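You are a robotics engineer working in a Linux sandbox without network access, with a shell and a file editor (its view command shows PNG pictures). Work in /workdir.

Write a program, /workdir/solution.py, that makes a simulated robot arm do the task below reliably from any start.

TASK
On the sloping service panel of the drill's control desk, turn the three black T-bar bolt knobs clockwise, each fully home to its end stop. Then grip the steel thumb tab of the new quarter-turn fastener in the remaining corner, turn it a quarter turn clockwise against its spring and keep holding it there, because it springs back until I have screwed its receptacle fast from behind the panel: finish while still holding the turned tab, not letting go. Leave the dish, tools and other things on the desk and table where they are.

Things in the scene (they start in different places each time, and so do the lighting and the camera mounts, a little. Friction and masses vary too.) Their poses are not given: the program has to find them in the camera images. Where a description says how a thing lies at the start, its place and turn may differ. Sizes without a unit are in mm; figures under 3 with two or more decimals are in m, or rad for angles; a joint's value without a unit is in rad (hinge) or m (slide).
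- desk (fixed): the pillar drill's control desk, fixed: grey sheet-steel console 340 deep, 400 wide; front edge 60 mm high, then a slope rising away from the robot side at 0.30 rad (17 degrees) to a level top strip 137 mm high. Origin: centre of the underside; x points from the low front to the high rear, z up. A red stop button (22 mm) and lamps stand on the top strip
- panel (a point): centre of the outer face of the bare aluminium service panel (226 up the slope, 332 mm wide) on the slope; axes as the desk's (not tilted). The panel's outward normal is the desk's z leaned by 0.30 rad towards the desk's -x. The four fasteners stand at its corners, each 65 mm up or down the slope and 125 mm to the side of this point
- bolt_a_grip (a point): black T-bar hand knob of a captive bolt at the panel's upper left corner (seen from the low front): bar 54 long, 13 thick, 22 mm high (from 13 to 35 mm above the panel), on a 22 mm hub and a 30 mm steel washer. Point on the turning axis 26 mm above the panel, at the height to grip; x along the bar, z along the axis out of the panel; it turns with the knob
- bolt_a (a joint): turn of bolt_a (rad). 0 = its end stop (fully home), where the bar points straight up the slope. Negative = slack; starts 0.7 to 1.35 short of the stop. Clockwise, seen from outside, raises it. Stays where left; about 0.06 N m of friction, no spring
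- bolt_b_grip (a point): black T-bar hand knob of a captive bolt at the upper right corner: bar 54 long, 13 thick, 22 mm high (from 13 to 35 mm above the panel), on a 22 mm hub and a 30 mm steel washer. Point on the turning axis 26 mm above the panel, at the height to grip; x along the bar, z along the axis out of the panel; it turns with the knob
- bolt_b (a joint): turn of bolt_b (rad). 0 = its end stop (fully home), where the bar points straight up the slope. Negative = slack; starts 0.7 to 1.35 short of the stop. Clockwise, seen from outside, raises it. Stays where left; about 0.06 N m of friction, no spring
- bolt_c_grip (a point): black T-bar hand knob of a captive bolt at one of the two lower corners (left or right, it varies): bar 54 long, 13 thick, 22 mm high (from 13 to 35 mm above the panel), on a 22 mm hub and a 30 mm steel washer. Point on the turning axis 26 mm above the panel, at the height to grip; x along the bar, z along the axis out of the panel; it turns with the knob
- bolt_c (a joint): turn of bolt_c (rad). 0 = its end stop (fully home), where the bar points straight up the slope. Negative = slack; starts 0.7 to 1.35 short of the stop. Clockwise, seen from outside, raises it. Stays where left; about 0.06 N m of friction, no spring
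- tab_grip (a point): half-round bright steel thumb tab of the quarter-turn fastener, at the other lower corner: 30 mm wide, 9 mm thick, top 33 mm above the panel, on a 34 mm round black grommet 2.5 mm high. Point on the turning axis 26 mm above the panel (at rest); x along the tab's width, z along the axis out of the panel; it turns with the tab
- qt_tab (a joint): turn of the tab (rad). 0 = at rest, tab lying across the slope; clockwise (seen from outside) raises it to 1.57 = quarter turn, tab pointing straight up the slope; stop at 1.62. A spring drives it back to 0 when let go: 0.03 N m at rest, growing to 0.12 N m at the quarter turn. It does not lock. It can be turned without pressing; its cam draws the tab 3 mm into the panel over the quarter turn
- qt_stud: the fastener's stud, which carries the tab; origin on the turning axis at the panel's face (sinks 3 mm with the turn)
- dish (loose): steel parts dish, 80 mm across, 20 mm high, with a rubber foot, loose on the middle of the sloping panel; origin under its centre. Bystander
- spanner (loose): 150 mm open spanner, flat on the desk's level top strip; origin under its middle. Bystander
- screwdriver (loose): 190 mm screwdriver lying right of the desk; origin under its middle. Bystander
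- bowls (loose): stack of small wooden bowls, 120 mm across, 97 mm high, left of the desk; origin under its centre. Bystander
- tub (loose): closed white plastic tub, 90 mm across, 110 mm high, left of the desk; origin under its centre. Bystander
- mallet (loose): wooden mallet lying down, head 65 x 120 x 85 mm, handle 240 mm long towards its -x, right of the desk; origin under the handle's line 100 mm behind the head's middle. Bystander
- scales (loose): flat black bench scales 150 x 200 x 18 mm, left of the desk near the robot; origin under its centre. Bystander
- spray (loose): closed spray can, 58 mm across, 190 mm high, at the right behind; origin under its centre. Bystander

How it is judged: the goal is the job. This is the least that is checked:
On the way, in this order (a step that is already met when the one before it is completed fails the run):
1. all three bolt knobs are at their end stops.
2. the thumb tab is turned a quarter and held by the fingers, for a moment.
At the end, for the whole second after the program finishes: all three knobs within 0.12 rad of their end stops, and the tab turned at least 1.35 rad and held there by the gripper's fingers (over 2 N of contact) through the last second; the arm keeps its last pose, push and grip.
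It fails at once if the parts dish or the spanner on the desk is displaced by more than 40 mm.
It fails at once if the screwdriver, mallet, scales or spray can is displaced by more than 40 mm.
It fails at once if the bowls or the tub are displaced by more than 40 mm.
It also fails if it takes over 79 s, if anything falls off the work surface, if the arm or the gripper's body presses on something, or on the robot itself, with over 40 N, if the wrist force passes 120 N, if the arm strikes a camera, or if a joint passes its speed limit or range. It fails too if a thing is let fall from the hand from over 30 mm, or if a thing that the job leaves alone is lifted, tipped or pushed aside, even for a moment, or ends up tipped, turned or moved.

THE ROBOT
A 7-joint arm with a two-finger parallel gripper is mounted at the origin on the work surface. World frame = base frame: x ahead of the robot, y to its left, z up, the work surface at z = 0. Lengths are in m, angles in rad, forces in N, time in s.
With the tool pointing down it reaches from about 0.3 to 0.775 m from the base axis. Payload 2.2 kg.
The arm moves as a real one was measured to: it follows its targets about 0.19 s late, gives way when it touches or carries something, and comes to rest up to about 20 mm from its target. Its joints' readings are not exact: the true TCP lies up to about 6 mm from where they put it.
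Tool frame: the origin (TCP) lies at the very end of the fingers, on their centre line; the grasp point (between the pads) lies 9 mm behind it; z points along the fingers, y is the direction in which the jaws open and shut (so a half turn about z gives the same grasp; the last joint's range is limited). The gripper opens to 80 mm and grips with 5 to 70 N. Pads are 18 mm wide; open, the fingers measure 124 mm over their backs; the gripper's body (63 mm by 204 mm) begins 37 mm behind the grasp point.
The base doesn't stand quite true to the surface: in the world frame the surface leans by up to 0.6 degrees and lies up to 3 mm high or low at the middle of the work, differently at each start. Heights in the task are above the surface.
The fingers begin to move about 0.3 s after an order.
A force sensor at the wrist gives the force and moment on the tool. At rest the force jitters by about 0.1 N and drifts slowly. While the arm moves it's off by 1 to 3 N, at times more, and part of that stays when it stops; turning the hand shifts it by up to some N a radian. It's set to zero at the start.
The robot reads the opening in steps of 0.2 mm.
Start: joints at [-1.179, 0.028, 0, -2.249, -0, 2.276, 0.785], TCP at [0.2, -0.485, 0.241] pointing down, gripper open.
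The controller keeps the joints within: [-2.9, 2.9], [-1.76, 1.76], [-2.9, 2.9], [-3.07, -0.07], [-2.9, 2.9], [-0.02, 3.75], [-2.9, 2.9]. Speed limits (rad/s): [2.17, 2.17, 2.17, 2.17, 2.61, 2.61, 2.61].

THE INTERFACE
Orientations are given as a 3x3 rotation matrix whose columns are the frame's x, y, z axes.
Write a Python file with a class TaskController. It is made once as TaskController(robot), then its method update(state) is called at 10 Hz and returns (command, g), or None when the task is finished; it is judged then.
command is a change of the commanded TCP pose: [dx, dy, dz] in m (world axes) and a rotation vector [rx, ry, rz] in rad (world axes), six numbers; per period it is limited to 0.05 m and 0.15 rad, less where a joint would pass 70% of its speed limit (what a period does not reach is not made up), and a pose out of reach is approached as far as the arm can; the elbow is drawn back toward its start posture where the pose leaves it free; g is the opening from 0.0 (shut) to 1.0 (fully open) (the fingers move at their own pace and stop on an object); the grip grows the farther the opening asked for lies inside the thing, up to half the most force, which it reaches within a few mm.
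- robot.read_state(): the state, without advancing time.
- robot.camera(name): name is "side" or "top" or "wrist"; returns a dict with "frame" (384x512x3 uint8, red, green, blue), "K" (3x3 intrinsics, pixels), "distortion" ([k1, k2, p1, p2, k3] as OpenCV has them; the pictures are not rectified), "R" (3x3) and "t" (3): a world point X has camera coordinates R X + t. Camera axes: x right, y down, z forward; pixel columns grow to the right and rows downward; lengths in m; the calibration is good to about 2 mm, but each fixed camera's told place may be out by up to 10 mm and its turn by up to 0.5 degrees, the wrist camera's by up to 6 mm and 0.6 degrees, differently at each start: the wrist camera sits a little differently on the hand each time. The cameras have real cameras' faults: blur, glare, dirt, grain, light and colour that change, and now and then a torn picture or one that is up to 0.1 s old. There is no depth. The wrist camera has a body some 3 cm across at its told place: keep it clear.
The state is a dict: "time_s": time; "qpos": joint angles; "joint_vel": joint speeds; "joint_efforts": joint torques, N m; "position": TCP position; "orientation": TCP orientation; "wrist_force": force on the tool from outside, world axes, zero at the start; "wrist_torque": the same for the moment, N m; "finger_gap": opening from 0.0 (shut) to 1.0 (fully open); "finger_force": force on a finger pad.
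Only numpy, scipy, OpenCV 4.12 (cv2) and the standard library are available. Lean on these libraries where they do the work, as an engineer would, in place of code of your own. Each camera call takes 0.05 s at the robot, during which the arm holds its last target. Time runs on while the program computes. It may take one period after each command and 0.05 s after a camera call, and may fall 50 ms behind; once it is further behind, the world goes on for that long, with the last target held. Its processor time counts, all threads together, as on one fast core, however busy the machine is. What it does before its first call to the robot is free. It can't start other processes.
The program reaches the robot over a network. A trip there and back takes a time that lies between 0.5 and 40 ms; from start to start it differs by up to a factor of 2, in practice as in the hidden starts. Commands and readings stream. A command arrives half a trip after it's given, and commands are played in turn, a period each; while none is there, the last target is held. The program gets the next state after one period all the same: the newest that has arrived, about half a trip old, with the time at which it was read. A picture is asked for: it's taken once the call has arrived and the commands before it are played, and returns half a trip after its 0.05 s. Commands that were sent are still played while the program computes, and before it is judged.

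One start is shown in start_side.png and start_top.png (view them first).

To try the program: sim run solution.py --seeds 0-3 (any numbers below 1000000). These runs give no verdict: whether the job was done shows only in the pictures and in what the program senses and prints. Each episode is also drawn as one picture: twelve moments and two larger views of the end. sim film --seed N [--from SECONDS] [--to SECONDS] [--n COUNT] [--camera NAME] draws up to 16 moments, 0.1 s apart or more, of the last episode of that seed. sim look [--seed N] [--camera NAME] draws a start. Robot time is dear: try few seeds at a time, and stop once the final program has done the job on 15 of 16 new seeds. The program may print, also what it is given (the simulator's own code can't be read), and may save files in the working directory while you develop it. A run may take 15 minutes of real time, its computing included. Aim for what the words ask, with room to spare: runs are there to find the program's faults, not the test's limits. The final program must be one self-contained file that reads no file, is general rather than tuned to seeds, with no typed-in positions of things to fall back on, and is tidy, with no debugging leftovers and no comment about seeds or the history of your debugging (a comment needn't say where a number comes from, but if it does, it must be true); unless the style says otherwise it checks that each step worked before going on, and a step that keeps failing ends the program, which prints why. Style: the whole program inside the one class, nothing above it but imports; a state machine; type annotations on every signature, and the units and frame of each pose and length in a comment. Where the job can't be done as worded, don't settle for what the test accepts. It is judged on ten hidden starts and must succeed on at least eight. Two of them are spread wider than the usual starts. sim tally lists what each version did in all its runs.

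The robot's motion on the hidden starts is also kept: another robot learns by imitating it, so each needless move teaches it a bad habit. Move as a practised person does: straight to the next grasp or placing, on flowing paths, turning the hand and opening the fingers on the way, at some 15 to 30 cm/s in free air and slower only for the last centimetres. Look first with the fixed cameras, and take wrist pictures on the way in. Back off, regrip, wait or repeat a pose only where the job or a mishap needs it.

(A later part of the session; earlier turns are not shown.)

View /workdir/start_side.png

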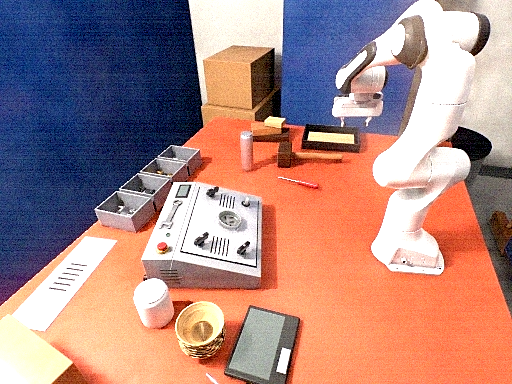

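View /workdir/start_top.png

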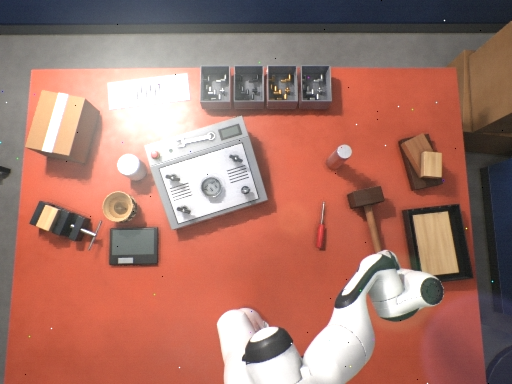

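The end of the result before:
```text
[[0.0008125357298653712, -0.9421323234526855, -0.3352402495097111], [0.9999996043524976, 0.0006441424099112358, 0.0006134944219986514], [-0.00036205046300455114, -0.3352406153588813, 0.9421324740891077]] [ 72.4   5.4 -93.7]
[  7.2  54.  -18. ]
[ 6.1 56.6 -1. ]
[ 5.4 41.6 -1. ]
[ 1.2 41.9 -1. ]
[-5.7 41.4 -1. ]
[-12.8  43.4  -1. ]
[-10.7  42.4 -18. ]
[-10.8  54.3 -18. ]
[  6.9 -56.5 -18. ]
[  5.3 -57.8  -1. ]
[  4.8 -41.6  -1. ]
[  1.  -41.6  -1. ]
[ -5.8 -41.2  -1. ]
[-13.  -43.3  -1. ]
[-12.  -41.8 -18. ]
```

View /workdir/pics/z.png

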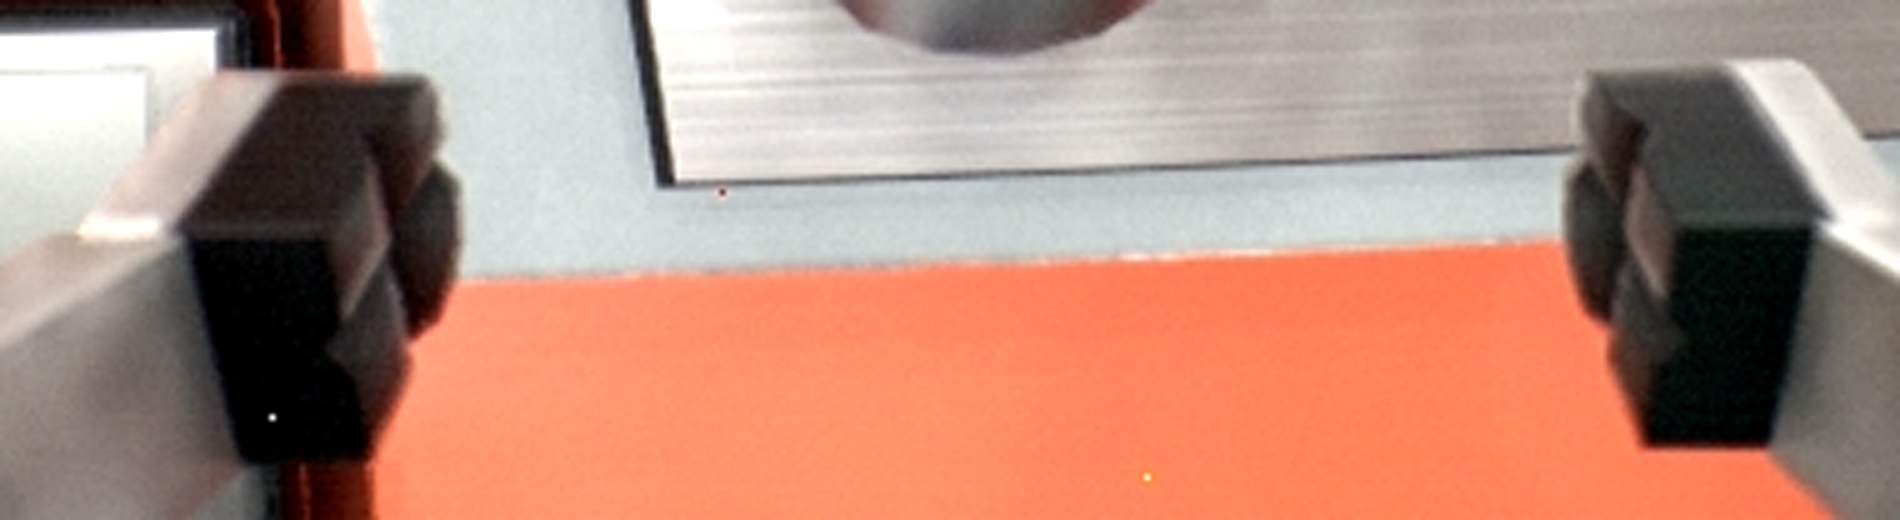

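```bash
cd /workdir; cat > dev/lag.py <<'E'
import pickle,numpy as np
from scipy.optimize import least_squares
np.set_printoptions(precision=3,suppress=True,linewidth=200)
for e in(0,1):
    log,pics,b,d=pickle.load(open(f'data/ex{e}.pkl','rb'))
    t=np.array([l[0]['time_s'] for l in log]);y=np.array([l[0]['position'] for l in log]);c=np.array([l[1] for l in log])
    # command k is complete at the time of state k+1, and began 0.1 s before
    T=np.c_[t[1:]-.0999,t[1:]].ravel();o=np.argsort(T,kind='stable');C=np.stack([np.vstack([c[0],c[:-2]]),c[:-1]],1).reshape(-1,3);T=np.maximum.accumulate(T)
    ds=np.arange(0.05,.6,.05)
    def at(tt): return np.stack([np.interp(tt,T,C[:,i]) for i in range(3)],-1)
    A=np.stack([at(t-x) for x in ds],-1)
    dA=np.diff(A,axis=0).reshape(-1,len(ds));dy=np.diff(y,axis=0).ravel()
    from scipy.optimize import nnls
    w=nnls(dA,dy)[0];print(w,w.sum(),w@ds/w.sum())
    for dl in([.1,.2,.3],[.12,.2,.28],[.1,.17,.24,.31],[.08,.18,.28],[.12,.22,.32]):
        r=y-np.mean([at(t-x) for x in dl],0);print(dl,r.std(0)*1e3,np.diff(r,axis=0).std(0)*1e3)
E
python3 dev/lag.py
```

```text
[0.036 0.    0.    0.199 0.451 0.    0.32  0.    0.    0.    0.   ] 1.0051987521810077 0.2648121999146846
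[0.1, 0.2, 0.3] [4.583 2.872 2.622] [1.021 1.081 0.844]
[0.12, 0.2, 0.28] [4.597 2.865 2.631] [0.98  0.981 0.852]
[0.1, 0.17, 0.24, 0.31] [4.541 2.753 2.549] [1.007 1.053 0.821]
[0.08, 0.18, 0.28] [4.87  3.63  3.003] [1.111 1.288 0.967]
[0.12, 0.22, 0.32] [4.413 2.451 2.329] [0.954 0.934 0.743]
[0.034 0.    0.    0.284 0.285 0.092 0.31  0.    0.    0.    0.   ] 1.005717304842371 0.26442824193541264
[0.1, 0.2, 0.3] [4.54  2.789 2.658] [1.022 1.264 0.846]
[0.12, 0.2, 0.28] [4.556 2.769 2.664] [0.987 1.131 0.852]
[0.1, 0.17, 0.24, 0.31] [4.487 2.659 2.586] [1.008 1.234 0.824]
[0.08, 0.18, 0.28] [4.866 3.63  3.018] [1.113 1.5   0.966]
[0.12, 0.22, 0.32] [4.326 2.368 2.379] [0.955 1.086 0.749]
```

```bash
cd /workdir; cat > solution.py <<'E'
from typing import Any, Callable

import cv2
import numpy as np
from scipy.interpolate import BPoly, make_interp_spline
from scipy.ndimage import gaussian_filter1d, maximum_filter
from scipy.optimize import least_squares
from scipy.spatial.transform import Rotation


class TaskController:
    """Turns the panel's three knobs home, then turns the thumb tab and holds it.

    States: LOOK, then for each fastener APPROACH, GRIP, TURN and RELEASE; the tab ends in HOLD.
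    A step that fails its check goes through RELEASE to a fresh APPROACH.

    Lengths are in m, angles in rad, times in s, forces in N, torques in N m. Frames:
      world  the robot's base frame
      desk   origin under the desk's centre, x towards its rear, z up
      panel  origin at the centre of the panel's face, x up the slope, y left, z outwards
      tool   origin at the TCP, z along the fingers, y along the jaws' travel
    A "heading" is an angle about the panel's z from its x, anticlockwise seen from outside.
    Every fastener is turned clockwise to heading 0.
    """

    PERIOD = 0.1  # s

    # Desk and panel.
    SLOPE = 0.30  # rad
    DESK_HALF = np.array([0.170, 0.200])  # m, desk x and y
    DESK_FRONT, DESK_TOP = 0.060, 0.137  # m, desk z
    PANEL_CENTRE = np.array([-0.0465, 0.0, 0.1015])  # m, desk frame
    PANEL_HALF = np.array([0.113, 0.166])  # m, panel x and y
    SLOT_ROWS = 0.0038 + 0.012 * np.arange(-2, 3)  # m, panel x of the vent slots
    SLOT_SPAN = (0.0772, 0.1528)  # m, panel |y| of their ends
    SLOT_HALF_WIDTH = 0.002  # m, panel x
    CORNERS = {  # m, panel frame: where each fastener's axis meets the panel
        "upper left": np.array([0.065, 0.125, 0.0]),
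        "upper right": np.array([0.065, -0.125, 0.0]),
        "lower left": np.array([-0.065, 0.125, 0.0]),
        "lower right": np.array([-0.065, -0.125, 0.0]),
    }

    # Fasteners.
    BAR_HALF = np.array([0.027, 0.0065, 0.011])  # m, along the bar, across it, along panel z
    BAR_HEIGHT = 0.024  # m, panel z of the bar's centre
    BAR_HEADINGS = np.arange(-0.1, 1.62, 0.04)  # rad, headings tried in the pictures
    KNOB_THICKNESS, TAB_THICKNESS = 0.013, 0.009  # m
    KNOB_GRASP, TAB_GRASP = 0.018, 0.015  # m, panel z of the TCP at the grasp
    TAB_DRAW = 0.003  # m, how far the tab sinks along panel z over its quarter turn

    # Hand.
    FULL_OPENING, READY_OPENING = 0.080, 0.042  # m, between the pads
    PAD_OUTLINE = np.array([  # m, tool frame: the open +y pad's rim as the wrist camera sees it
        [0.0055, 0.0500, -0.0005], [0.0055, 0.0402, -0.0005], [-0.0055, 0.0400, 0.0],
        [-0.0090, 0.0400, -0.0050], [-0.0095, 0.0402, -0.0180], [-0.0095, 0.0500, -0.0180]])
    ARM_DELAYS = np.array([0.15, 0.23, 0.31])  # s; the TCP follows its targets' mean at these ages

    # Motion.
    SPEED, END_SPEED = 0.28, 0.03  # m/s
    ACCELERATION, BRAKING = 0.7, 0.4  # m/s^2
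    SPIN, SPIN_ACCELERATION = 1.3, 3.5  # rad/s, rad/s^2
    CREEP_SPIN = 0.2  # rad/s, into a knob's end stop
    PICTURE_RANGES = (0.26, 0.15, 0.085)  # m from the TCP to the grasp
    FIX_RANGE = 0.16  # m from the TCP to the grasp: a picture from nearer than this is trusted
    HOVER = 0.035  # m of path that is left untravelled until there is such a picture
    BUMP_FORCE = 15.0  # N
    STOP_TORQUE = 0.22  # N m
    HOME_TOLERANCE = 0.07  # rad
    MAX_TRIES = 3
    TIME_LIMIT = 75.0  # s

    def __init__(self, robot: Any) -> None:
        self.robot = robot
        self.steps: dict[str, Callable[[], None]] = {
            "LOOK": self._look, "APPROACH": self._approach, "GRIP": self._grip,
            "TURN": self._turn, "RELEASE": self._release, "HOLD": self._hold}
        self.phase = "LOOK"
        self.ticks = 0  # periods spent in this phase
        self.tries = 0  # failures at the present step
        self.state: dict[str, Any] = {}

        self.edge_points, self.edge_normals = self._panel_edges()
        self.panel_position = np.zeros(3)  # m, world frame
        self.panel_rotation = Rotation.identity()  # panel to world
        self.hand_twist = 0.0  # rad about tool z, of the real hand from its reported orientation
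        self.covariance = np.eye(7)  # panel shift (m) and turn (rad) in the panel frame, hand twist
        self.mount_rotation = Rotation.identity()  # wrist camera to tool
        self.mount_told = np.zeros(3)  # m, tool frame: the wrist camera's told place
        self.mount_found = np.zeros(3)  # m, tool frame: its place as the fingertips show it
        self.last_viewpoint: np.ndarray | None = None  # m, world frame: TCP at the last wrist fix
        self.bar_votes = {corner: np.zeros(len(self.BAR_HEADINGS)) for corner in self.CORNERS}
        self.bar_weight = {corner: 1e-6 for corner in self.CORNERS}
        self.home: list[str] = []  # corners whose knobs are at their stops
        self.corner = ""  # the one being worked on

        self.position = np.zeros(3)  # m, world frame: where the TCP should be
        self.rotation = Rotation.identity()  # tool to world, as it should be reported
        self.opening = self.FULL_OPENING  # m
        self.sag = np.zeros(6)  # m and rad, world axes: how far the arm stays from its target
        self.sent_position = np.zeros(3)  # m, world frame: the arm's target
        self.sent_rotation = Rotation.identity()  # tool to world: the arm's target
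        self.sent: list[tuple[float, np.ndarray]] = []  # time (s), target position and quaternion

        self.path_start = np.zeros(3)  # m, world frame
        self.path_rotation = Rotation.identity()  # tool to world at the path's start
        self.from_panel = False  # whether the path starts at a fastener
        self.progress = 0.0  # the path's parameter, 0 to 1
        self.speed = 0.0  # m/s along the path
        self.picture_ranges: list[float] = []  # m, those still to be passed
        self.fixed = False  # whether a near picture has shown the panel on this approach
        self.waited = 0  # periods spent waiting at the end of a motion
        self.heading = 0.0  # rad, wanted of the real hand
        self.spin = 0.0  # rad/s, clockwise
        self.free_force = np.zeros(3)  # N, world axes: the sensor's reading without contact
        self.free_torque = 0.0  # N m about the panel's z, likewise

    def update(self, state: dict[str, Any]) -> tuple[np.ndarray, float] | None:
        self.state = state
        if not self.sent:
            self.position = self.sent_position = np.array(state["position"])
            self.rotation = self.sent_rotation = Rotation.from_matrix(state["orientation"])
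            self._record_target(state["time_s"] - 1.0)
        if state["time_s"] > self.TIME_LIMIT:
            self._give_up("out of time")
        else:
            self.ticks += 1
            self.steps[self.phase]()
        if self.phase in ("DONE", "FAILED"):
            return None
        return self._command(), self.opening / self.FULL_OPENING

    # ------------------------------------------------------------------ states

    def _look(self) -> None:
        """Find the desk with the fixed cameras, and the wrist camera's place on the hand."""
        views = [self._picture("top"), self._picture("side")]
        if self._find_desk(views) and self._find_mount(self._picture("wrist")):
            self.tries = 0
            self._begin_approach(from_panel=False)
            self._approach()
            return
        self.tries += 1
        if self.tries >= self.MAX_TRIES:
            self._give_up("the pictures do not show the desk and the fingertips")

    def _approach(self) -> None:
        """Arc over to the fastener and down its axis, taking wrist pictures on the way."""
        self.opening = self.READY_OPENING
        distance = float(np.linalg.norm(self._grasp_point() - self.state["position"]))
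        due = [limit for limit in self.picture_ranges if distance < limit]
        if due or (not self.fixed and self.speed < self.END_SPEED and self.progress > 0.5):
            self.picture_ranges = [limit for limit in self.picture_ranges if limit not in due]
            if self._observe(self._picture("wrist")) and distance < self.FIX_RANGE:
                self.fixed = True
            if self._next_corner() != self.corner:
                self._begin_approach(from_panel=False)
        self._advance()
        self._track_sag()

        push = self._in_panel(self.state["wrist_force"] - self.free_force)[2]
        if self.speed < self.END_SPEED:
            self.waited += 1
        if push > self.BUMP_FORCE:
            self._retry("the fingers struck something on the way down")
        elif self.progress >= 1.0 and distance < 0.008:
            self._enter("GRIP")
            self._grip()
        elif self.waited > 15:
            self._retry("the arm does not reach it" if self.fixed else "the panel is not in sight")

    def _grip(self) -> None:
        """Shut the fingers and check that what is between them is as thick as it should be."""
        self.opening = 0.0
        gap = self._gap()
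        thickness = self.TAB_THICKNESS if self._at_tab() else self.KNOB_THICKNESS
        if gap > thickness + 0.012:
            self._track_sag()
            self.free_force = np.array(self.state["wrist_force"])
            self.free_torque = self._in_panel(self.state["wrist_torque"])[2]
        if abs(gap - thickness) < 0.003 and self.state["finger_force"] > 5.0:
            self.spin = 0.0
            self._enter("TURN")
            self._turn()
        elif self.ticks > 15:
            self._retry(f"the fingers shut to {gap * 1000:.1f} mm")

    def _turn(self) -> None:
        """Turn clockwise: a knob until its stop is felt, the tab to its quarter turn."""
        tab = self._at_tab()
        torque = self._in_panel(self.state["wrist_torque"])[2] - self.free_torque
        heading = self._hand_heading()
        if self._gap() < 0.005:
            self._retry("it slipped out of the fingers")
        elif tab and heading < self.HOME_TOLERANCE:
            self._enter("HOLD")
        elif not tab and torque > self.STOP_TORQUE and abs(heading) < self.HOME_TOLERANCE:
            self.home.append(self.corner)
            self.tries = 0
            self._enter("RELEASE")
            self._release()
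        elif torque > 4 * self.STOP_TORQUE or self.waited > 10:
            self._retry(f"the turn ended at heading {heading:.2f} rad with {torque:.2f} N m")
        else:
            brake_to, last = (-0.02, -0.02) if tab else (-0.04, -0.20)  # rad, headings
            braking = np.sqrt(self.SPIN_ACCELERATION * max(self.heading - brake_to, 0.0))
            self.spin = min(self.SPIN, self.spin + self.SPIN_ACCELERATION * self.PERIOD,
                            max(braking, self.CREEP_SPIN))
            self.heading = max(self.heading - self.spin * self.PERIOD, last)
            self.waited += self.heading == last
            self.rotation = self._hand_rotation(self.heading)
            self.position = self._grasp_point()
            if tab:
                drawn = self.TAB_DRAW * (1.0 - self.heading / (np.pi / 2))
                self.position = self.position - self.panel_rotation.apply([0.0, 0.0, drawn])

    def _release(self) -> None:
        """Open the fingers, and leave as soon as they are seen to part."""
        self.opening = self.READY_OPENING
        if self.state["finger_force"] < 1.0 and self._gap() > self.KNOB_THICKNESS + 0.001:
            self._begin_approach(from_panel=True)
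            self._approach()
        elif self.ticks > 15:
            self._give_up("the fingers do not open")

    def _hold(self) -> None:
        """Finish once the turned tab has stayed in the shut fingers for a moment."""
        gripped = abs(self._gap() - self.TAB_THICKNESS) < 0.003 and self.state["finger_force"] > 5.0
        if not gripped or self._hand_heading() > 2 * self.HOME_TOLERANCE:
            self._retry("the tab did not stay turned in the fingers")
        elif self.ticks >= 5:
            print("Three knobs are home; holding the tab at its quarter turn.")
            self._enter("DONE")

    def _enter(self, phase: str) -> None:
        self.phase, self.ticks, self.waited = phase, 0, 0

    def _retry(self, reason: str) -> None:
        """Let go and approach again, forgetting how this fastener was seen to lie."""
        self.tries += 1
        if self.tries >= self.MAX_TRIES:
            self._give_up(f"{self.corner} fastener: {reason}")
            return
        print(f"Trying the {self.corner} fastener again: {reason}.")
        self.bar_votes[self.corner] *= 0.05
        self.bar_weight[self.corner] *= 0.05
        self.covariance[:3, :3] += 0.005 ** 2 * np.eye(3)
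        self.position = np.array(self.state["position"])
        self.rotation = Rotation.from_matrix(self.state["orientation"])
        self.opening = self.READY_OPENING
        self._enter("RELEASE")

    def _give_up(self, reason: str) -> None:
        print(f"Giving up in {self.phase}: {reason}.")
        self._enter("FAILED")

    # ------------------------------------------------------------------ the job's geometry

    def _tab_corner(self) -> str:
        """The lower corner that looks less like a black bar."""
        left, right = (self.bar_votes[corner].max() / self.bar_weight[corner]
                       for corner in ("lower left", "lower right"))
        return "lower left" if left < right else "lower right"

    def _at_tab(self) -> bool:
        return len(self.home) == 3

    def _next_corner(self) -> str:
        """The next fastener on the way round the panel from the arm's side; the tab is last."""
        knobs = [corner for corner in ("lower right", "upper right", "upper left", "lower left")
                 if corner not in self.home]
        if len(knobs) > 1 and self._tab_corner() in knobs:
            knobs.remove(self._tab_corner())
        return knobs[0]

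    def _grasp_point(self) -> np.ndarray:
        """The TCP's place at the grasp (m, world frame)."""
        height = self.TAB_GRASP if self._at_tab() else self.KNOB_GRASP
        return self.panel_position + self.panel_rotation.apply(
            self.CORNERS[self.corner] + [0.0, 0.0, height])

    def _grasp_heading(self) -> float:
        if self._at_tab():
            return np.pi / 2
        return float(self.BAR_HEADINGS[gaussian_filter1d(self.bar_votes[self.corner], 1.0).argmax()])

    def _hand_rotation(self, heading: float) -> Rotation:
        """Reported tool-to-world rotation with the real hand facing the panel at this heading."""
        return self.panel_rotation * Rotation.from_euler("ZX", [heading + self.hand_twist, np.pi])

    def _hand_heading(self) -> float:
        """The real hand's present heading."""
        along = self._in_panel(self.state["orientation"][:, 0])
        return float(np.arctan2(along[1], along[0])) - self.hand_twist

    def _in_panel(self, vector: np.ndarray) -> np.ndarray:
        """A vector in world axes, expressed in panel axes."""
        return self.panel_rotation.apply(np.array(vector), inverse=True)

    def _gap(self) -> float:
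        """Distance between the pads (m)."""
        return self.state["finger_gap"] * self.FULL_OPENING

    # ------------------------------------------------------------------ motion

    def _begin_approach(self, from_panel: bool) -> None:
        self.corner = self._next_corner()
        self.path_start, self.path_rotation = self.position, self.rotation
        self.from_panel = from_panel
        self.progress = self.speed = 0.0
        self.fixed = False
        distance = np.linalg.norm(self._grasp_point() - self.position)
        self.picture_ranges = [limit for limit in self.PICTURE_RANGES if limit < 0.75 * distance]
        self._enter("APPROACH")

    def _advance(self) -> None:
        """Move the wanted pose one period along a Bezier arc to the grasp as now estimated."""
        start, goal = self.path_start, self._grasp_point()  # m, world frame
        normal = self.panel_rotation.apply([0.0, 0.0, 1.0])
        if self.from_panel:
            handles = [start + 0.085 * normal, goal + 0.11 * normal]
        else:
            above = goal + 0.18 * normal
            handles = [0.6 * start + 0.4 * above + [0.0, 0.0, 0.04], above]
        curve = BPoly(np.array([start, *handles, goal])[:, None], [0.0, 1.0])

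        # The hand turns in mid-path, and the long way round if need be, to suit the last joint.
        self.heading = self._grasp_heading()
        change = self.path_rotation.inv() * self._hand_rotation(self.heading)
        quaternion = change.as_quat()
        twist = (2 * np.arctan2(quaternion[2], quaternion[3]) - 2.0) % (2 * np.pi) + 2.0 - 2 * np.pi
        swing = (change * Rotation.from_euler("z", -twist)).as_rotvec()
        samples = np.linspace(0.0, 1.0, 201)
        turned = np.clip((samples - 0.08) / 0.74 if self.from_panel else samples / 0.85, 0.0, 1.0)
        turned = 0.5 * turned + 0.5 * turned ** 2 * (3.0 - 2.0 * turned)
        travelled = np.r_[0.0, np.cumsum(np.linalg.norm(np.diff(curve(samples), axis=0), axis=1))]

        here = np.interp(self.progress, samples, travelled)
        left = max(travelled[-1] - here - (0.0 if self.fixed else self.HOVER), 0.0)
        speed = min(self.SPEED, self.speed + self.ACCELERATION * self.PERIOD, left / self.PERIOD,
                    max(np.sqrt(2 * self.BRAKING * left) - self.BRAKING * self.PERIOD, self.END_SPEED))
        progress = np.interp(here + speed * self.PERIOD + 1e-9, travelled, samples)
        angle = np.hypot(twist, np.linalg.norm(swing))
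        most = np.interp(self.progress, samples, turned) + self.SPIN * self.PERIOD / max(angle, 1e-6)
        if most < 1.0:
            progress = min(progress, np.interp(most, turned, samples))
        self.speed = (np.interp(progress, samples, travelled) - here) / self.PERIOD
        self.progress = float(progress)

        share = np.interp(progress, samples, turned)
        self.position = curve(progress)
        self.rotation = (self.path_rotation * Rotation.from_rotvec(share * swing)
                         * Rotation.from_euler("z", share * twist))

    def _track_sag(self) -> None:
        """Learn how far the free arm stays from where its late-followed targets should put it."""
        times, targets = zip(*self.sent)
        ages = np.minimum(self.state["time_s"] - self.ARM_DELAYS, times[-1])
        late = make_interp_spline(times, targets, k=1)(ages)
        expected = Rotation.from_quat(late[:, 3:]).mean()
        error = np.r_[self.state["position"] - late[:, :3].mean(axis=0),
                      (Rotation.from_matrix(self.state["orientation"]) * expected.inv()).as_rotvec()]
        self.sag += 0.4 * (np.clip(error, -0.03, 0.03) - self.sag)

    def _command(self) -> np.ndarray:
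        """The change of target (m and rad, world axes) that brings the arm to the wanted pose."""
        shift = self.position - self.sag[:3] - self.sent_position
        turn = (Rotation.from_rotvec(-self.sag[3:]) * self.rotation * self.sent_rotation.inv()).as_rotvec()
        shift *= min(1.0, 0.035 / max(np.linalg.norm(shift), 1e-9))
        turn *= min(1.0, 0.145 / max(np.linalg.norm(turn), 1e-9))
        now = self.robot.read_state()["time_s"]
        if now > self.sent[-1][0] + 1e-3:
            self._record_target(now)
        self.sent_position = self.sent_position + shift
        self.sent_rotation = Rotation.from_rotvec(turn) * self.sent_rotation
        self._record_target(max(now, self.sent[-1][0]) + self.PERIOD)
        return np.r_[shift, turn]

    def _record_target(self, time: float) -> None:
        quaternion = self.sent_rotation.as_quat()
        if self.sent and quaternion @ self.sent[-1][1][3:] < 0.0:
            quaternion = -quaternion
        self.sent = self.sent[-15:] + [(time, np.r_[self.sent_position, quaternion])]

    # ------------------------------------------------------------------ pictures

    def _picture(self, name: str) -> dict[str, Any]:
        """An undistorted picture with its camera's place (m, world frame) and rotation to world."""
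        raw = self.robot.camera(name)
        colour = cv2.undistort(raw["frame"], raw["K"], raw["distortion"])
        grey = cv2.GaussianBlur(cv2.cvtColor(colour, cv2.COLOR_RGB2GRAY).astype(np.float32), (0, 0), 0.7)
        usable = np.zeros(grey.shape, np.float32)
        usable[8:-8, 8:-8] = 1.0
        rotation = Rotation.from_matrix(raw["R"].T)
        return {"name": name, "colour": colour, "log": np.log(grey + 8.0), "usable": usable,
                "K": raw["K"], "rotation": rotation, "place": -raw["R"].T @ raw["t"]}

    @staticmethod
    def _project(view: dict[str, Any], points: np.ndarray) -> np.ndarray:
        """Pixels of points (m) given in the frame that the view's pose is given in."""
        rays = (points - view["place"]) @ (view["rotation"].as_matrix() @ view["K"].T)
        return (rays[..., :2] / np.maximum(rays[..., 2:], 1e-3)).astype(np.float32)

    @staticmethod
    def _sample(image: np.ndarray, pixels: np.ndarray) -> np.ndarray:
        """The image's values at a table of pixels."""
        return cv2.remap(image, pixels, None, cv2.INTER_LINEAR, borderMode=cv2.BORDER_REPLICATE)

    @staticmethod
    def _relative(view: dict[str, Any], position: np.ndarray, rotation: Rotation) -> dict[str, Any]:
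        """The view with its pose given in the frame that has this pose (m, rotation)."""
        return {**view, "place": rotation.apply(view["place"] - position, inverse=True),
                "rotation": rotation.inv() * view["rotation"]}

    @staticmethod
    def _rim(half: np.ndarray, count: int) -> np.ndarray:
        """Points (m) along the four sides of a centred rectangle with these half sizes."""
        along, side = np.linspace(-0.9, 0.9, count), np.ones(count)
        return np.c_[np.r_[along, along, side, -side], np.r_[side, -side, along, along]] * half

    def _panel_edges(self) -> tuple[np.ndarray, np.ndarray]:
        """Points (m, panel frame) on the panel's and slots' rims, and directions to the bright side."""
        rows = []
        near, far = self.SLOT_SPAN
        half_x, half_y = self.PANEL_HALF
        for side in (-1, 1):
            for x in self.SLOT_ROWS:
                rows += [(x + rim * self.SLOT_HALF_WIDTH, side * y, rim, 0)
                         for y in np.linspace(near + 0.005, far - 0.005, 8) for rim in (-1, 1)]
                rows += [(x, side * near, 0, -side), (x, side * far, 0, side)]
            rows += [(side * half_x, y, -side, 0) for y in np.linspace(-0.97, 0.97, 64) * half_y]
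            rows += [(x, side * half_y, 0, -side) for x in np.linspace(-0.96, 0.96, 48) * half_x]
        table = np.array(rows)
        return np.pad(table[:, :2], ((0, 0), (0, 1))), np.pad(table[:, 2:], ((0, 0), (0, 1)))

    def _find_mount(self, view: dict[str, Any]) -> bool:
        """Find the wrist camera's true place on the hand from the open fingertips in its picture."""
        view = self._relative(view, self.state["position"], Rotation.from_matrix(self.state["orientation"]))
        self.mount_told, self.mount_rotation = view["place"], view["rotation"]
        red = np.log(cv2.GaussianBlur(view["colour"][..., 0].astype(np.float32), (0, 0), 1.0) + 20.0)
        gradient = np.dstack(np.gradient(red)[::-1])
        gradient /= np.linalg.norm(gradient, axis=2, keepdims=True) + 0.1

        outline = make_interp_spline(np.arange(6), self.PAD_OUTLINE, k=1)
        steps = np.arange(0.1, 5.0, 0.2)
        points, tangents = outline(steps), outline(steps, 1)
        points = np.vstack([points, points * [1, -1, 1]])
        tangents = np.vstack([tangents, tangents * [-1, 1, -1]])
        along = self._project(view, points + 0.1 * tangents) - self._project(view, points)
        outwards = along[:, ::-1] * [-1, 1] / np.linalg.norm(along, axis=1, keepdims=True)

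        offset, score = np.zeros(3), 0.0  # m, tool frame
        for reach, count in ((0.008, 21), (0.0012, 9)):
            axis = np.linspace(-reach, reach, count)
            trials = offset + np.stack(np.meshgrid(axis, axis, axis), axis=-1).reshape(-1, 3)
            found = self._sample(gradient, self._project(view, points - trials[:, None]))
            scores = np.einsum("tpk,pk->t", found, outwards) / len(points)
            offset, score = trials[scores.argmax()], scores.max()
        self.mount_found = self.mount_told + offset
        return score > 0.15

    def _find_desk(self, views: list[dict[str, Any]]) -> bool:
        """Search the table for the desk's pose with the fixed cameras, then refine it in each."""
        def on_panel(points: np.ndarray, height: float) -> np.ndarray:
            """Desk-frame places (m) of panel x, y at this panel z."""
            return self.PANEL_CENTRE + lean.apply(np.c_[points, np.full(len(points), height)])

        lean = Rotation.from_euler("y", -self.SLOPE)
        depth = self._rim(self.DESK_HALF, 7)[:, 0] + self.DESK_HALF[0]
        heights = np.minimum(self.DESK_FRONT + depth * np.tan(self.SLOPE), self.DESK_TOP)
        features = [  # desk-frame points (m), the map they are looked up in, their joint weight
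            (np.c_[self._rim(self.DESK_HALF - 0.012, 7), heights], "red", -0.6),
            (np.c_[self._rim(self.DESK_HALF + 0.012, 7), heights], "red", 0.6),
            (on_panel(self._rim(self.PANEL_HALF + 0.002, 9), 0.0), "dark", 1.0),
            (on_panel(np.array(list(self.CORNERS.values()))[:, :2], 0.015), "dark", 0.5)]

        cell, margin = 0.005, 58  # m; cells from the desk's centre to beyond its corners
        xs, ys = np.arange(0.05, 1.15, cell), np.arange(-0.7, 0.8, cell)  # m, world frame
        floor = np.dstack(np.meshgrid(xs, ys, indexing="ij"))
        points, layers, weights = [], [], []
        for view in views:
            maps = self._desk_maps(view)
            seen_at: dict[int, np.ndarray] = {}  # pixels of the floor's cells, by height in cm
            for group, kind, weight in features:
                if kind == "red" and view["name"] != "top":
                    continue
                for point in group:
                    level = round(point[2] * 100)
                    if level not in seen_at:
                        seen_at[level] = self._project(
                            view, np.dstack([floor, np.full(floor.shape[:2], level / 100)]))
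                    points.append(point)
                    layers.append(self._sample(maps[kind], seen_at[level]))
                    weights.append(weight / len(group))

        rows, columns = len(xs) - 2 * margin, len(ys) - 2 * margin
        best = (-np.inf, np.zeros(3), 0.0)  # score, desk origin (m, world frame), yaw
        for yaw in np.arange(-0.8, 0.81, 0.04):
            cells = np.rint(Rotation.from_euler("z", yaw).apply(points)[:, :2] / cell).astype(int) + margin
            total = np.zeros((rows, columns), np.float32)
            for (i, j), layer, weight in zip(cells, layers, weights):
                cv2.scaleAdd(layer[i:i + rows, j:j + columns], weight, total, total)
            _, score, _, (j, i) = cv2.minMaxLoc(total)
            if score > best[0]:
                best = (score, np.array([xs[i + margin], ys[j + margin], 0.0]), yaw)

        score, origin, yaw = best
        turn = Rotation.from_euler("z", yaw)
        self.panel_position, self.panel_rotation = origin + turn.apply(self.PANEL_CENTRE), turn * lean
        spread = np.kron(np.eye(2), lean.inv().as_matrix()) * [0.012, 0.012, 0.004, 0.007, 0.007, 0.03]
        self.covariance = np.diag([0.0] * 6 + [0.06 ** 2])
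        self.covariance[:6, :6] = spread @ spread.T
        return score > 1.0 and any([self._observe(view) for view in views])

    @staticmethod
    def _desk_maps(view: dict[str, Any]) -> dict[str, np.ndarray]:
        """Maps of what is redder, and of what is small and darker, than its surroundings."""
        colour = cv2.medianBlur(view["colour"], 3).astype(np.float32)
        maps = {"red": (colour[..., 0] - colour[..., 2]) / (colour[..., 0] + 20.0),
                "dark": cv2.morphologyEx(view["log"], cv2.MORPH_BLACKHAT, np.ones((11, 11)))}
        for kind, image in maps.items():
            detail = cv2.GaussianBlur(image, (0, 0), 1.2) - cv2.blur(image, (21, 21))
            maps[kind] = np.clip(detail / (np.sqrt(np.abs(cv2.blur(detail ** 2, (61, 61)))) + 0.005), -2, 2)
        return maps

    def _observe(self, view: dict[str, Any]) -> bool:
        """Register the panel in a picture; if that works, update its pose and the bars' headings."""
        stale = np.zeros(6)  # m and rad, panel frame: the panel's apparent motion in an old picture
        if view["name"] == "wrist":
            view, pivot, axis, stale = self._on_real_hand(view)
            place_error = 0.001  # m
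        else:
            pivot, axis = self._in_panel(view["place"] - self.panel_position), np.zeros(3)
            place_error = 0.006  # m
        view = self._relative(view, self.panel_position, self.panel_rotation)
        fits = [self._fit_edges(view, guess) for guess in self._guess_shifts(view)]
        fit = max(fits, key=self._support)
        if fit["matched"] < 45 or fit["matched"] < 0.5 * fit["visible"]:
            return False
        self._vote_on_bars(self._relative(view, fit["pose"][:3], Rotation.from_rotvec(fit["pose"][3:])))

        # Kalman update. A camera's error turns the scene about the pivot (m, panel frame).
        if view["name"] == "wrist":
            if self.last_viewpoint is not None:
                moved = np.linalg.norm(self.state["position"] - self.last_viewpoint)
                self.covariance[:3, :3] += (0.015 * moved) ** 2 * np.eye(3)
            self.last_viewpoint = np.array(self.state["position"])
        about_pivot = np.vstack([np.cross(pivot, np.eye(3)).T, np.eye(3)])
        noise = (4.0 * fit["covariance"] + 0.006 ** 2 * about_pivot @ about_pivot.T
                 + np.diag([place_error ** 2] * 3 + [0.0] * 3) + np.outer(stale, stale))
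        model = np.c_[np.eye(6), -about_pivot @ axis]
        gain = self.covariance @ model.T @ np.linalg.inv(model @ self.covariance @ model.T + noise)
        correction = gain @ fit["pose"]
        self.covariance = self.covariance - gain @ model @ self.covariance
        self.panel_position = self.panel_position + self.panel_rotation.apply(correction[:3])
        self.panel_rotation = self.panel_rotation * Rotation.from_rotvec(correction[3:6])
        self.hand_twist += correction[6]
        return True

    @staticmethod
    def _support(fit: dict[str, Any]) -> float:
        return fit["matched"] - 0.3 * fit["visible"]

    def _on_real_hand(self, view: dict[str, Any]) -> tuple[dict[str, Any], np.ndarray, np.ndarray, np.ndarray]:
        """Correct a wrist view's pose and mask its fingers.

        Also returns, in the panel frame, the TCP (m), the tool's axis, and the hand's motion
        (m and rad) in the time by which a picture may be old.
        """
        reported = view["rotation"] * self.mount_rotation.inv()
        tcp = view["place"] - reported.apply(self.mount_told)  # m, world frame
        real = reported * Rotation.from_euler("z", self.hand_twist)
        view = {**view, "place": tcp + real.apply(self.mount_found), "rotation": real * self.mount_rotation}
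        for side in (-1, 1):
            finger = np.array([(x, side * (self._gap() / 2 + y), z) for x in (-0.012, 0.011)
                               for y, z in ((-0.002, 0.001), (0.018, 0.001), (-0.002, -0.04), (0.04, -0.04))])
            hull = cv2.convexHull(self._project(view, tcp + real.apply(finger)).astype(np.int32))
            cv2.fillConvexPoly(view["usable"], hull, 0.0)

        pivot = self._in_panel(tcp - self.panel_position)
        turned = self._in_panel((reported * Rotation.from_matrix(self.state["orientation"]).inv()).as_rotvec())
        motion = np.r_[self._in_panel(tcp - self.state["position"]) + np.cross(pivot, turned), turned]
        return view, pivot, self._in_panel(real.apply([0.0, 0.0, 1.0])), 0.5 * motion

    def _guess_shifts(self, view: dict[str, Any]) -> list[np.ndarray]:
        """Likely panel poses (shift in m, turn in rad) in the estimated panel frame the view is in."""
        reach, half = 30, np.array([120, 173])  # mm, which is also the rectified picture's pixel
        x, y = np.meshgrid(*(np.arange(-size - reach, size + reach + 1) / 1000 for size in half), indexing="ij")
        pixels = self._project(view, np.dstack([x, y, np.zeros_like(x)]))
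        gradient = np.dstack(np.gradient(cv2.GaussianBlur(self._sample(view["log"], pixels), (0, 0), 1.0)))
        gradient *= (self._sample(view["usable"], pixels) / (np.linalg.norm(gradient, axis=2) + 0.04))[..., None]
        template = np.zeros((*(2 * half + 1), 2), np.float32)
        cells = np.rint(self.edge_points[:, :2] * 1000).astype(int) + half
        template[cells[:, 0], cells[:, 1]] = self.edge_normals[:, :2]
        scores = cv2.matchTemplate(gradient, template, cv2.TM_CCORR)
        peaks = np.argwhere(scores == maximum_filter(scores, 9))
        peaks = peaks[np.argsort(-scores[peaks[:, 0], peaks[:, 1]])[:3]]
        return [np.zeros(6)] + [np.r_[(peak - reach) / 1000, np.zeros(4)] for peak in peaks]

    def _fit_edges(self, view: dict[str, Any], pose: np.ndarray) -> dict[str, Any]:
        """Refine a panel pose (shift in m, turn in rad, in the view's frame) on the picture's edges."""
        def residuals(change: np.ndarray) -> np.ndarray:
            return design @ change - target

        def jacobian(_change: np.ndarray) -> np.ndarray:
            return design

        pixel = np.linalg.norm(view["place"] - pose[:3]) / view["K"][0, 0]  # m on the panel
        tolerance = max(0.0005, 0.5 * pixel)  # m
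        prior = np.diag(1.0 / np.array([0.05, 0.05, 0.015, 0.01, 0.01, 0.08]))
        for reach in (0.0055, 0.004, 0.003, 0.0025):
            local = self._relative(view, pose[:3], Rotation.from_rotvec(pose[3:]))
            offsets, step = np.linspace(-1.0, 1.0, 23, retstep=True)
            offsets, step = (value * max(reach, 1.5 * pixel) for value in (offsets, step))
            pixels = self._project(local, self.edge_points[:, None] + offsets[:, None] * self.edge_normals[:, None])
            visible = self._sample(view["usable"], pixels).min(axis=1) > 0.5
            slopes = gaussian_filter1d(self._sample(view["log"], pixels), 1.2, order=1, mode="nearest") * pixel / step
            peak = slopes.argmax(axis=1)
            found = visible & (slopes.max(axis=1) > 0.02) & (peak > 1) & (peak < len(offsets) - 2)
            if found.sum() < 30:
                return {"matched": 0, "visible": len(visible)}

            # Each edge found must lie in the plane through the camera and its line in the picture.
            points, normals, offset = self.edge_points[found], self.edge_normals[found], offsets[peak[found]]
            planes = np.cross(np.cross(normals, [0.0, 0.0, 1.0]), points + offset[:, None] * normals - local["place"])
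            planes /= tolerance * np.linalg.norm(planes, axis=1, keepdims=True)
            design = np.vstack([np.c_[planes, np.cross(points, planes)], prior])
            target = np.r_[np.sum(planes * normals, axis=1) * offset, -prior @ pose]
            result = least_squares(residuals, np.zeros(6), jacobian, loss="cauchy", x_scale="jac", max_nfev=8)
            pose = pose + result.x
        matched = np.abs(result.fun[:-6]) < 1.5
        kept = design[np.r_[matched, np.ones(6, bool)]]
        return {"pose": pose, "matched": int(matched.sum()), "visible": int(visible.sum()),
                "covariance": np.linalg.inv(kept.T @ kept)}

    def _vote_on_bars(self, view: dict[str, Any]) -> None:
        """Score, at each corner, a dark bar's outline for each heading. The view is in the panel frame."""
        points, faces = [], []  # on the bar's 12 edges (m, from its centre); their two faces' normals
        for axis, count in ((0, 10), (1, 2), (2, 3)):
            along, first, second = np.roll(np.eye(3), -axis, axis=0)
            for a, b in ((1, 1), (1, -1), (-1, 1), (-1, -1)):
                for share in np.linspace(-1.0, 1.0, count + 2)[1:-1]:
                    points.append((share * along + a * first + b * second) * self.BAR_HALF)
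                    faces.append((a * first, b * second))
        turns = Rotation.from_euler("z", self.BAR_HEADINGS).as_matrix()
        points = np.einsum("hij,pj->hpi", turns, points)
        first, second = np.einsum("hij,pfj->fhpi", turns, faces)

        for corner, foot in self.CORNERS.items():
            if corner in self.home:
                continue
            places = points + foot + [0.0, 0.0, self.BAR_HEIGHT]  # m, panel frame
            sight = places - view["place"]
            on_outline = np.sum(first * sight, axis=2) * np.sum(second * sight, axis=2) < 0.0
            outwards = np.cross(np.cross(first, second), sight)
            outwards *= np.sign(np.sum(outwards * (first + second), axis=2, keepdims=True))
            pixel = np.linalg.norm(sight[0, 0]) / view["K"][0, 0]  # m at the bar
            outwards *= max(0.002, pixel) / np.linalg.norm(outwards, axis=2, keepdims=True)
            outside, inside = self._project(view, places + outwards), self._project(view, places - outwards)
            counted = on_outline * self._sample(view["usable"], outside) * self._sample(view["usable"], inside)
            if counted.sum() < 0.85 * on_outline.sum():
                continue
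            contrast = np.tanh((self._sample(view["log"], outside) - self._sample(view["log"], inside)) / 0.4)
            weight = 0.001 / max(pixel, 0.0007)
            self.bar_votes[corner] += weight * np.sum(contrast * counted, axis=1) / (counted.sum(axis=1) + 1.0)
            self.bar_weight[corner] += weight
E
cat > dev/off.py <<'E'
import sys,pickle,time,glob,numpy as np,cv2
sys.path.insert(0,'.')
from solution import *
np.set_printoptions(precision=1,suppress=True,linewidth=200)
class Rb:
    def camera(s,n): return s.d[n]
class T(TaskController):
    def _fit_edges(s,v,p):
        f=super()._fit_edges(v,p);s.fl.append((f['matched'],f['visible']));return f
    def _vote_on_bars(s,v):
        super()._vote_on_bars(v);s.vs.append(v)
        s.vl.append([round(s.bar_votes[k].max()/s.bar_weight[k],2) for k in list(s.CORNERS)[2:]])
if __name__=='__main__':
  offs=[];ims=[]
  for f in sorted(glob.glob(sys.argv[1]),key=lambda f:(len(f),f)):
    r=Rb();r.d=pickle.load(open(f,'rb'));c=T(r);c.state=r.d['st'];c.fl=[];c.vl=[];c.vs=[];t=time.process_time()
    ok=c._find_desk([c._picture('top'),c._picture('side')]);t1=time.process_time();ok2=c._find_mount(c._picture('wrist'));t2=time.process_time()
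    offs.append((c.mount_found-c.mount_told)*1e3)
    print(f,ok,ok2,'%.2f %.2f'%(t1-t,t2-t1),offs[-1],c.panel_position*1e3,max(c.fl[:4]),max(c.fl[4:]),np.array(c.vl).tolist(),c._tab_corner(),[round(float(c.BAR_HEADINGS[v.argmax()]),2) for v in c.bar_votes.values()])
    v=c._picture('wrist');v=c._relative(v,c.state['position'],Rotation.from_matrix(c.state['orientation']));v['place']=c.mount_found
    im=cv2.resize(v['colour'][:,:,::-1],None,fx=2,fy=2)
    for s in(1,-1): cv2.polylines(im,[np.rint(c._project(v,c.PAD_OUTLINE*[1,s,1])*2+.5).astype(np.int32)],False,(0,255,0))
    ims.append(np.hstack([im[520:,100:280],im[520:,640:820]]))
  print(np.mean(offs,0),np.std(offs,0))
  cv2.imwrite('pics/z.png',np.vstack([np.hstack(ims[r*4:r*4+4]) for r in range(4)]))
E
python3 dev/off.py 'data/s*.pkl'
```

View /workdir/pics/z.png

```text
data/s0.pkl True True 0.57 0.07 [ 1.3 -1.9  4. ] [508.9  59.9 100. ] (368, 404) (359, 404) [[0.13, 0.42], [0.08, 0.58]] lower left [1.46, 0.86, 1.06, 0.94]
data/s1.pkl True True 0.52 0.06 [1.3 4.3 2.4] [521.4 -56.3  98. ] (254, 404) (343, 404) [[0.24, 0.03], [0.47, 0.14]] lower right [1.38, 0.78, 1.06, -0.1]
data/s2.pkl True True 0.44 0.06 [-2.1 -0.3  4.5] [616.4   4.5 100.1] (400, 404) (366, 404) [[0.19, 0.71], [0.1, 0.66]] lower left [0.86, 1.18, 1.34, 1.06]
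data/s3.pkl True True 0.49 0.06 [ 3.2 -0.5  1.1] [497.3 -99.9  99.4] (397, 404) (375, 404) [[0.11, 0.7], [0.05, 0.72]] lower left [1.38, 1.34, 1.62, 0.94]
data/s4.pkl True True 0.48 0.06 [-5.1 -1.1 -1.3] [624.9 -47.6  98.9] (330, 404) (384, 404) [[0.03, 0.65], [0.13, 0.64]] lower left [1.42, 0.78, 1.62, 1.38]
data/s5.pkl True True 0.47 0.06 [-2.1  0.  -3. ] [609.  -16.1  97.9] (401, 404) (353, 404) [[0.82, 0.25], [0.78, 0.11]] lower right [0.86, 1.22, 0.98, 0.1]
data/s6.pkl True True 0.47 0.08 [-1.6 -1.6  6.1] [561.5 -28.6 102.3] (332, 404) (365, 404) [[0.18, 0.86], [0.06, 0.84]] lower left [0.9, 1.18, 0.98, 1.34]
data/s7.pkl True True 0.48 0.06 [-1.3  1.9  3.2] [606.4  87.7 102. ] (402, 404) (381, 404) [[0.74, 0.14], [0.66, 0.01]] lower right [1.02, 0.78, 1.14, 0.82]
data/s8.pkl True True 0.48 0.06 [-0.3  2.4  3.5] [561.6 -40.3 102.2] (354, 404) (393, 404) [[0.3, 0.75], [0.2, 0.71]] lower left [1.22, 1.26, 1.3, 1.14]
data/s9.pkl True True 0.43 0.05 [-1.1 -2.4  3.2] [578.4  12.2 128.3] (243, 404) (255, 404) [[-0.0, 0.16], [0.03, 0.14]] lower left [1.62, 1.5, 1.18, 0.42]
data/s10.pkl True True 0.47 0.05 [ 2.4  3.7 -0.8] [ 589.5 -107.1   98.6] (373, 404) (351, 404) [[0.58, 0.08], [0.62, -0.02]] lower right [0.98, 1.34, 1.3, 1.02]
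data/s11.pkl True True 0.39 0.05 [ 3.2 -1.3  0.5] [ 486.4 -112.7  100.3] (89, 404) (377, 404) [[0.59, -0.02]] lower right [1.46, 1.02, 1.22, 1.34]
data/s12.pkl True True 0.43 0.05 [-3.5  0.5  5.6] [512.2 167.9 100.3] (392, 404) (364, 404) [[0.71, 0.14], [0.79, 0.2]] lower right [1.06, 1.06, 0.9, 1.5]
data/s13.pkl True True 0.36 0.05 [-1.3 -2.7  4.5] [565.9  58.5 100.9] (401, 404) (380, 404) [[0.77, 0.08], [0.76, -0.01]] lower right [1.1, 0.74, 0.7, 1.38]
data/s14.pkl True True 0.46 0.06 [-2.9  5.6  5.6] [575.4 177.5  99.5] (402, 404) (379, 404) [[0.66, 0.16], [0.7, 0.16]] lower right [1.1, 0.74, 0.86, 1.62]
data/s15.pkl True True 0.48 0.05 [ 1.1 -1.3  3.2] [527.  -51.  100.1] (399, 404) (360, 404) [[0.39, 0.18], [0.52, 0.06]] lower right [1.02, 0.74, 0.82, -0.1]
[-0.6  0.3  2.6] [2.4 2.4 2.6]
```

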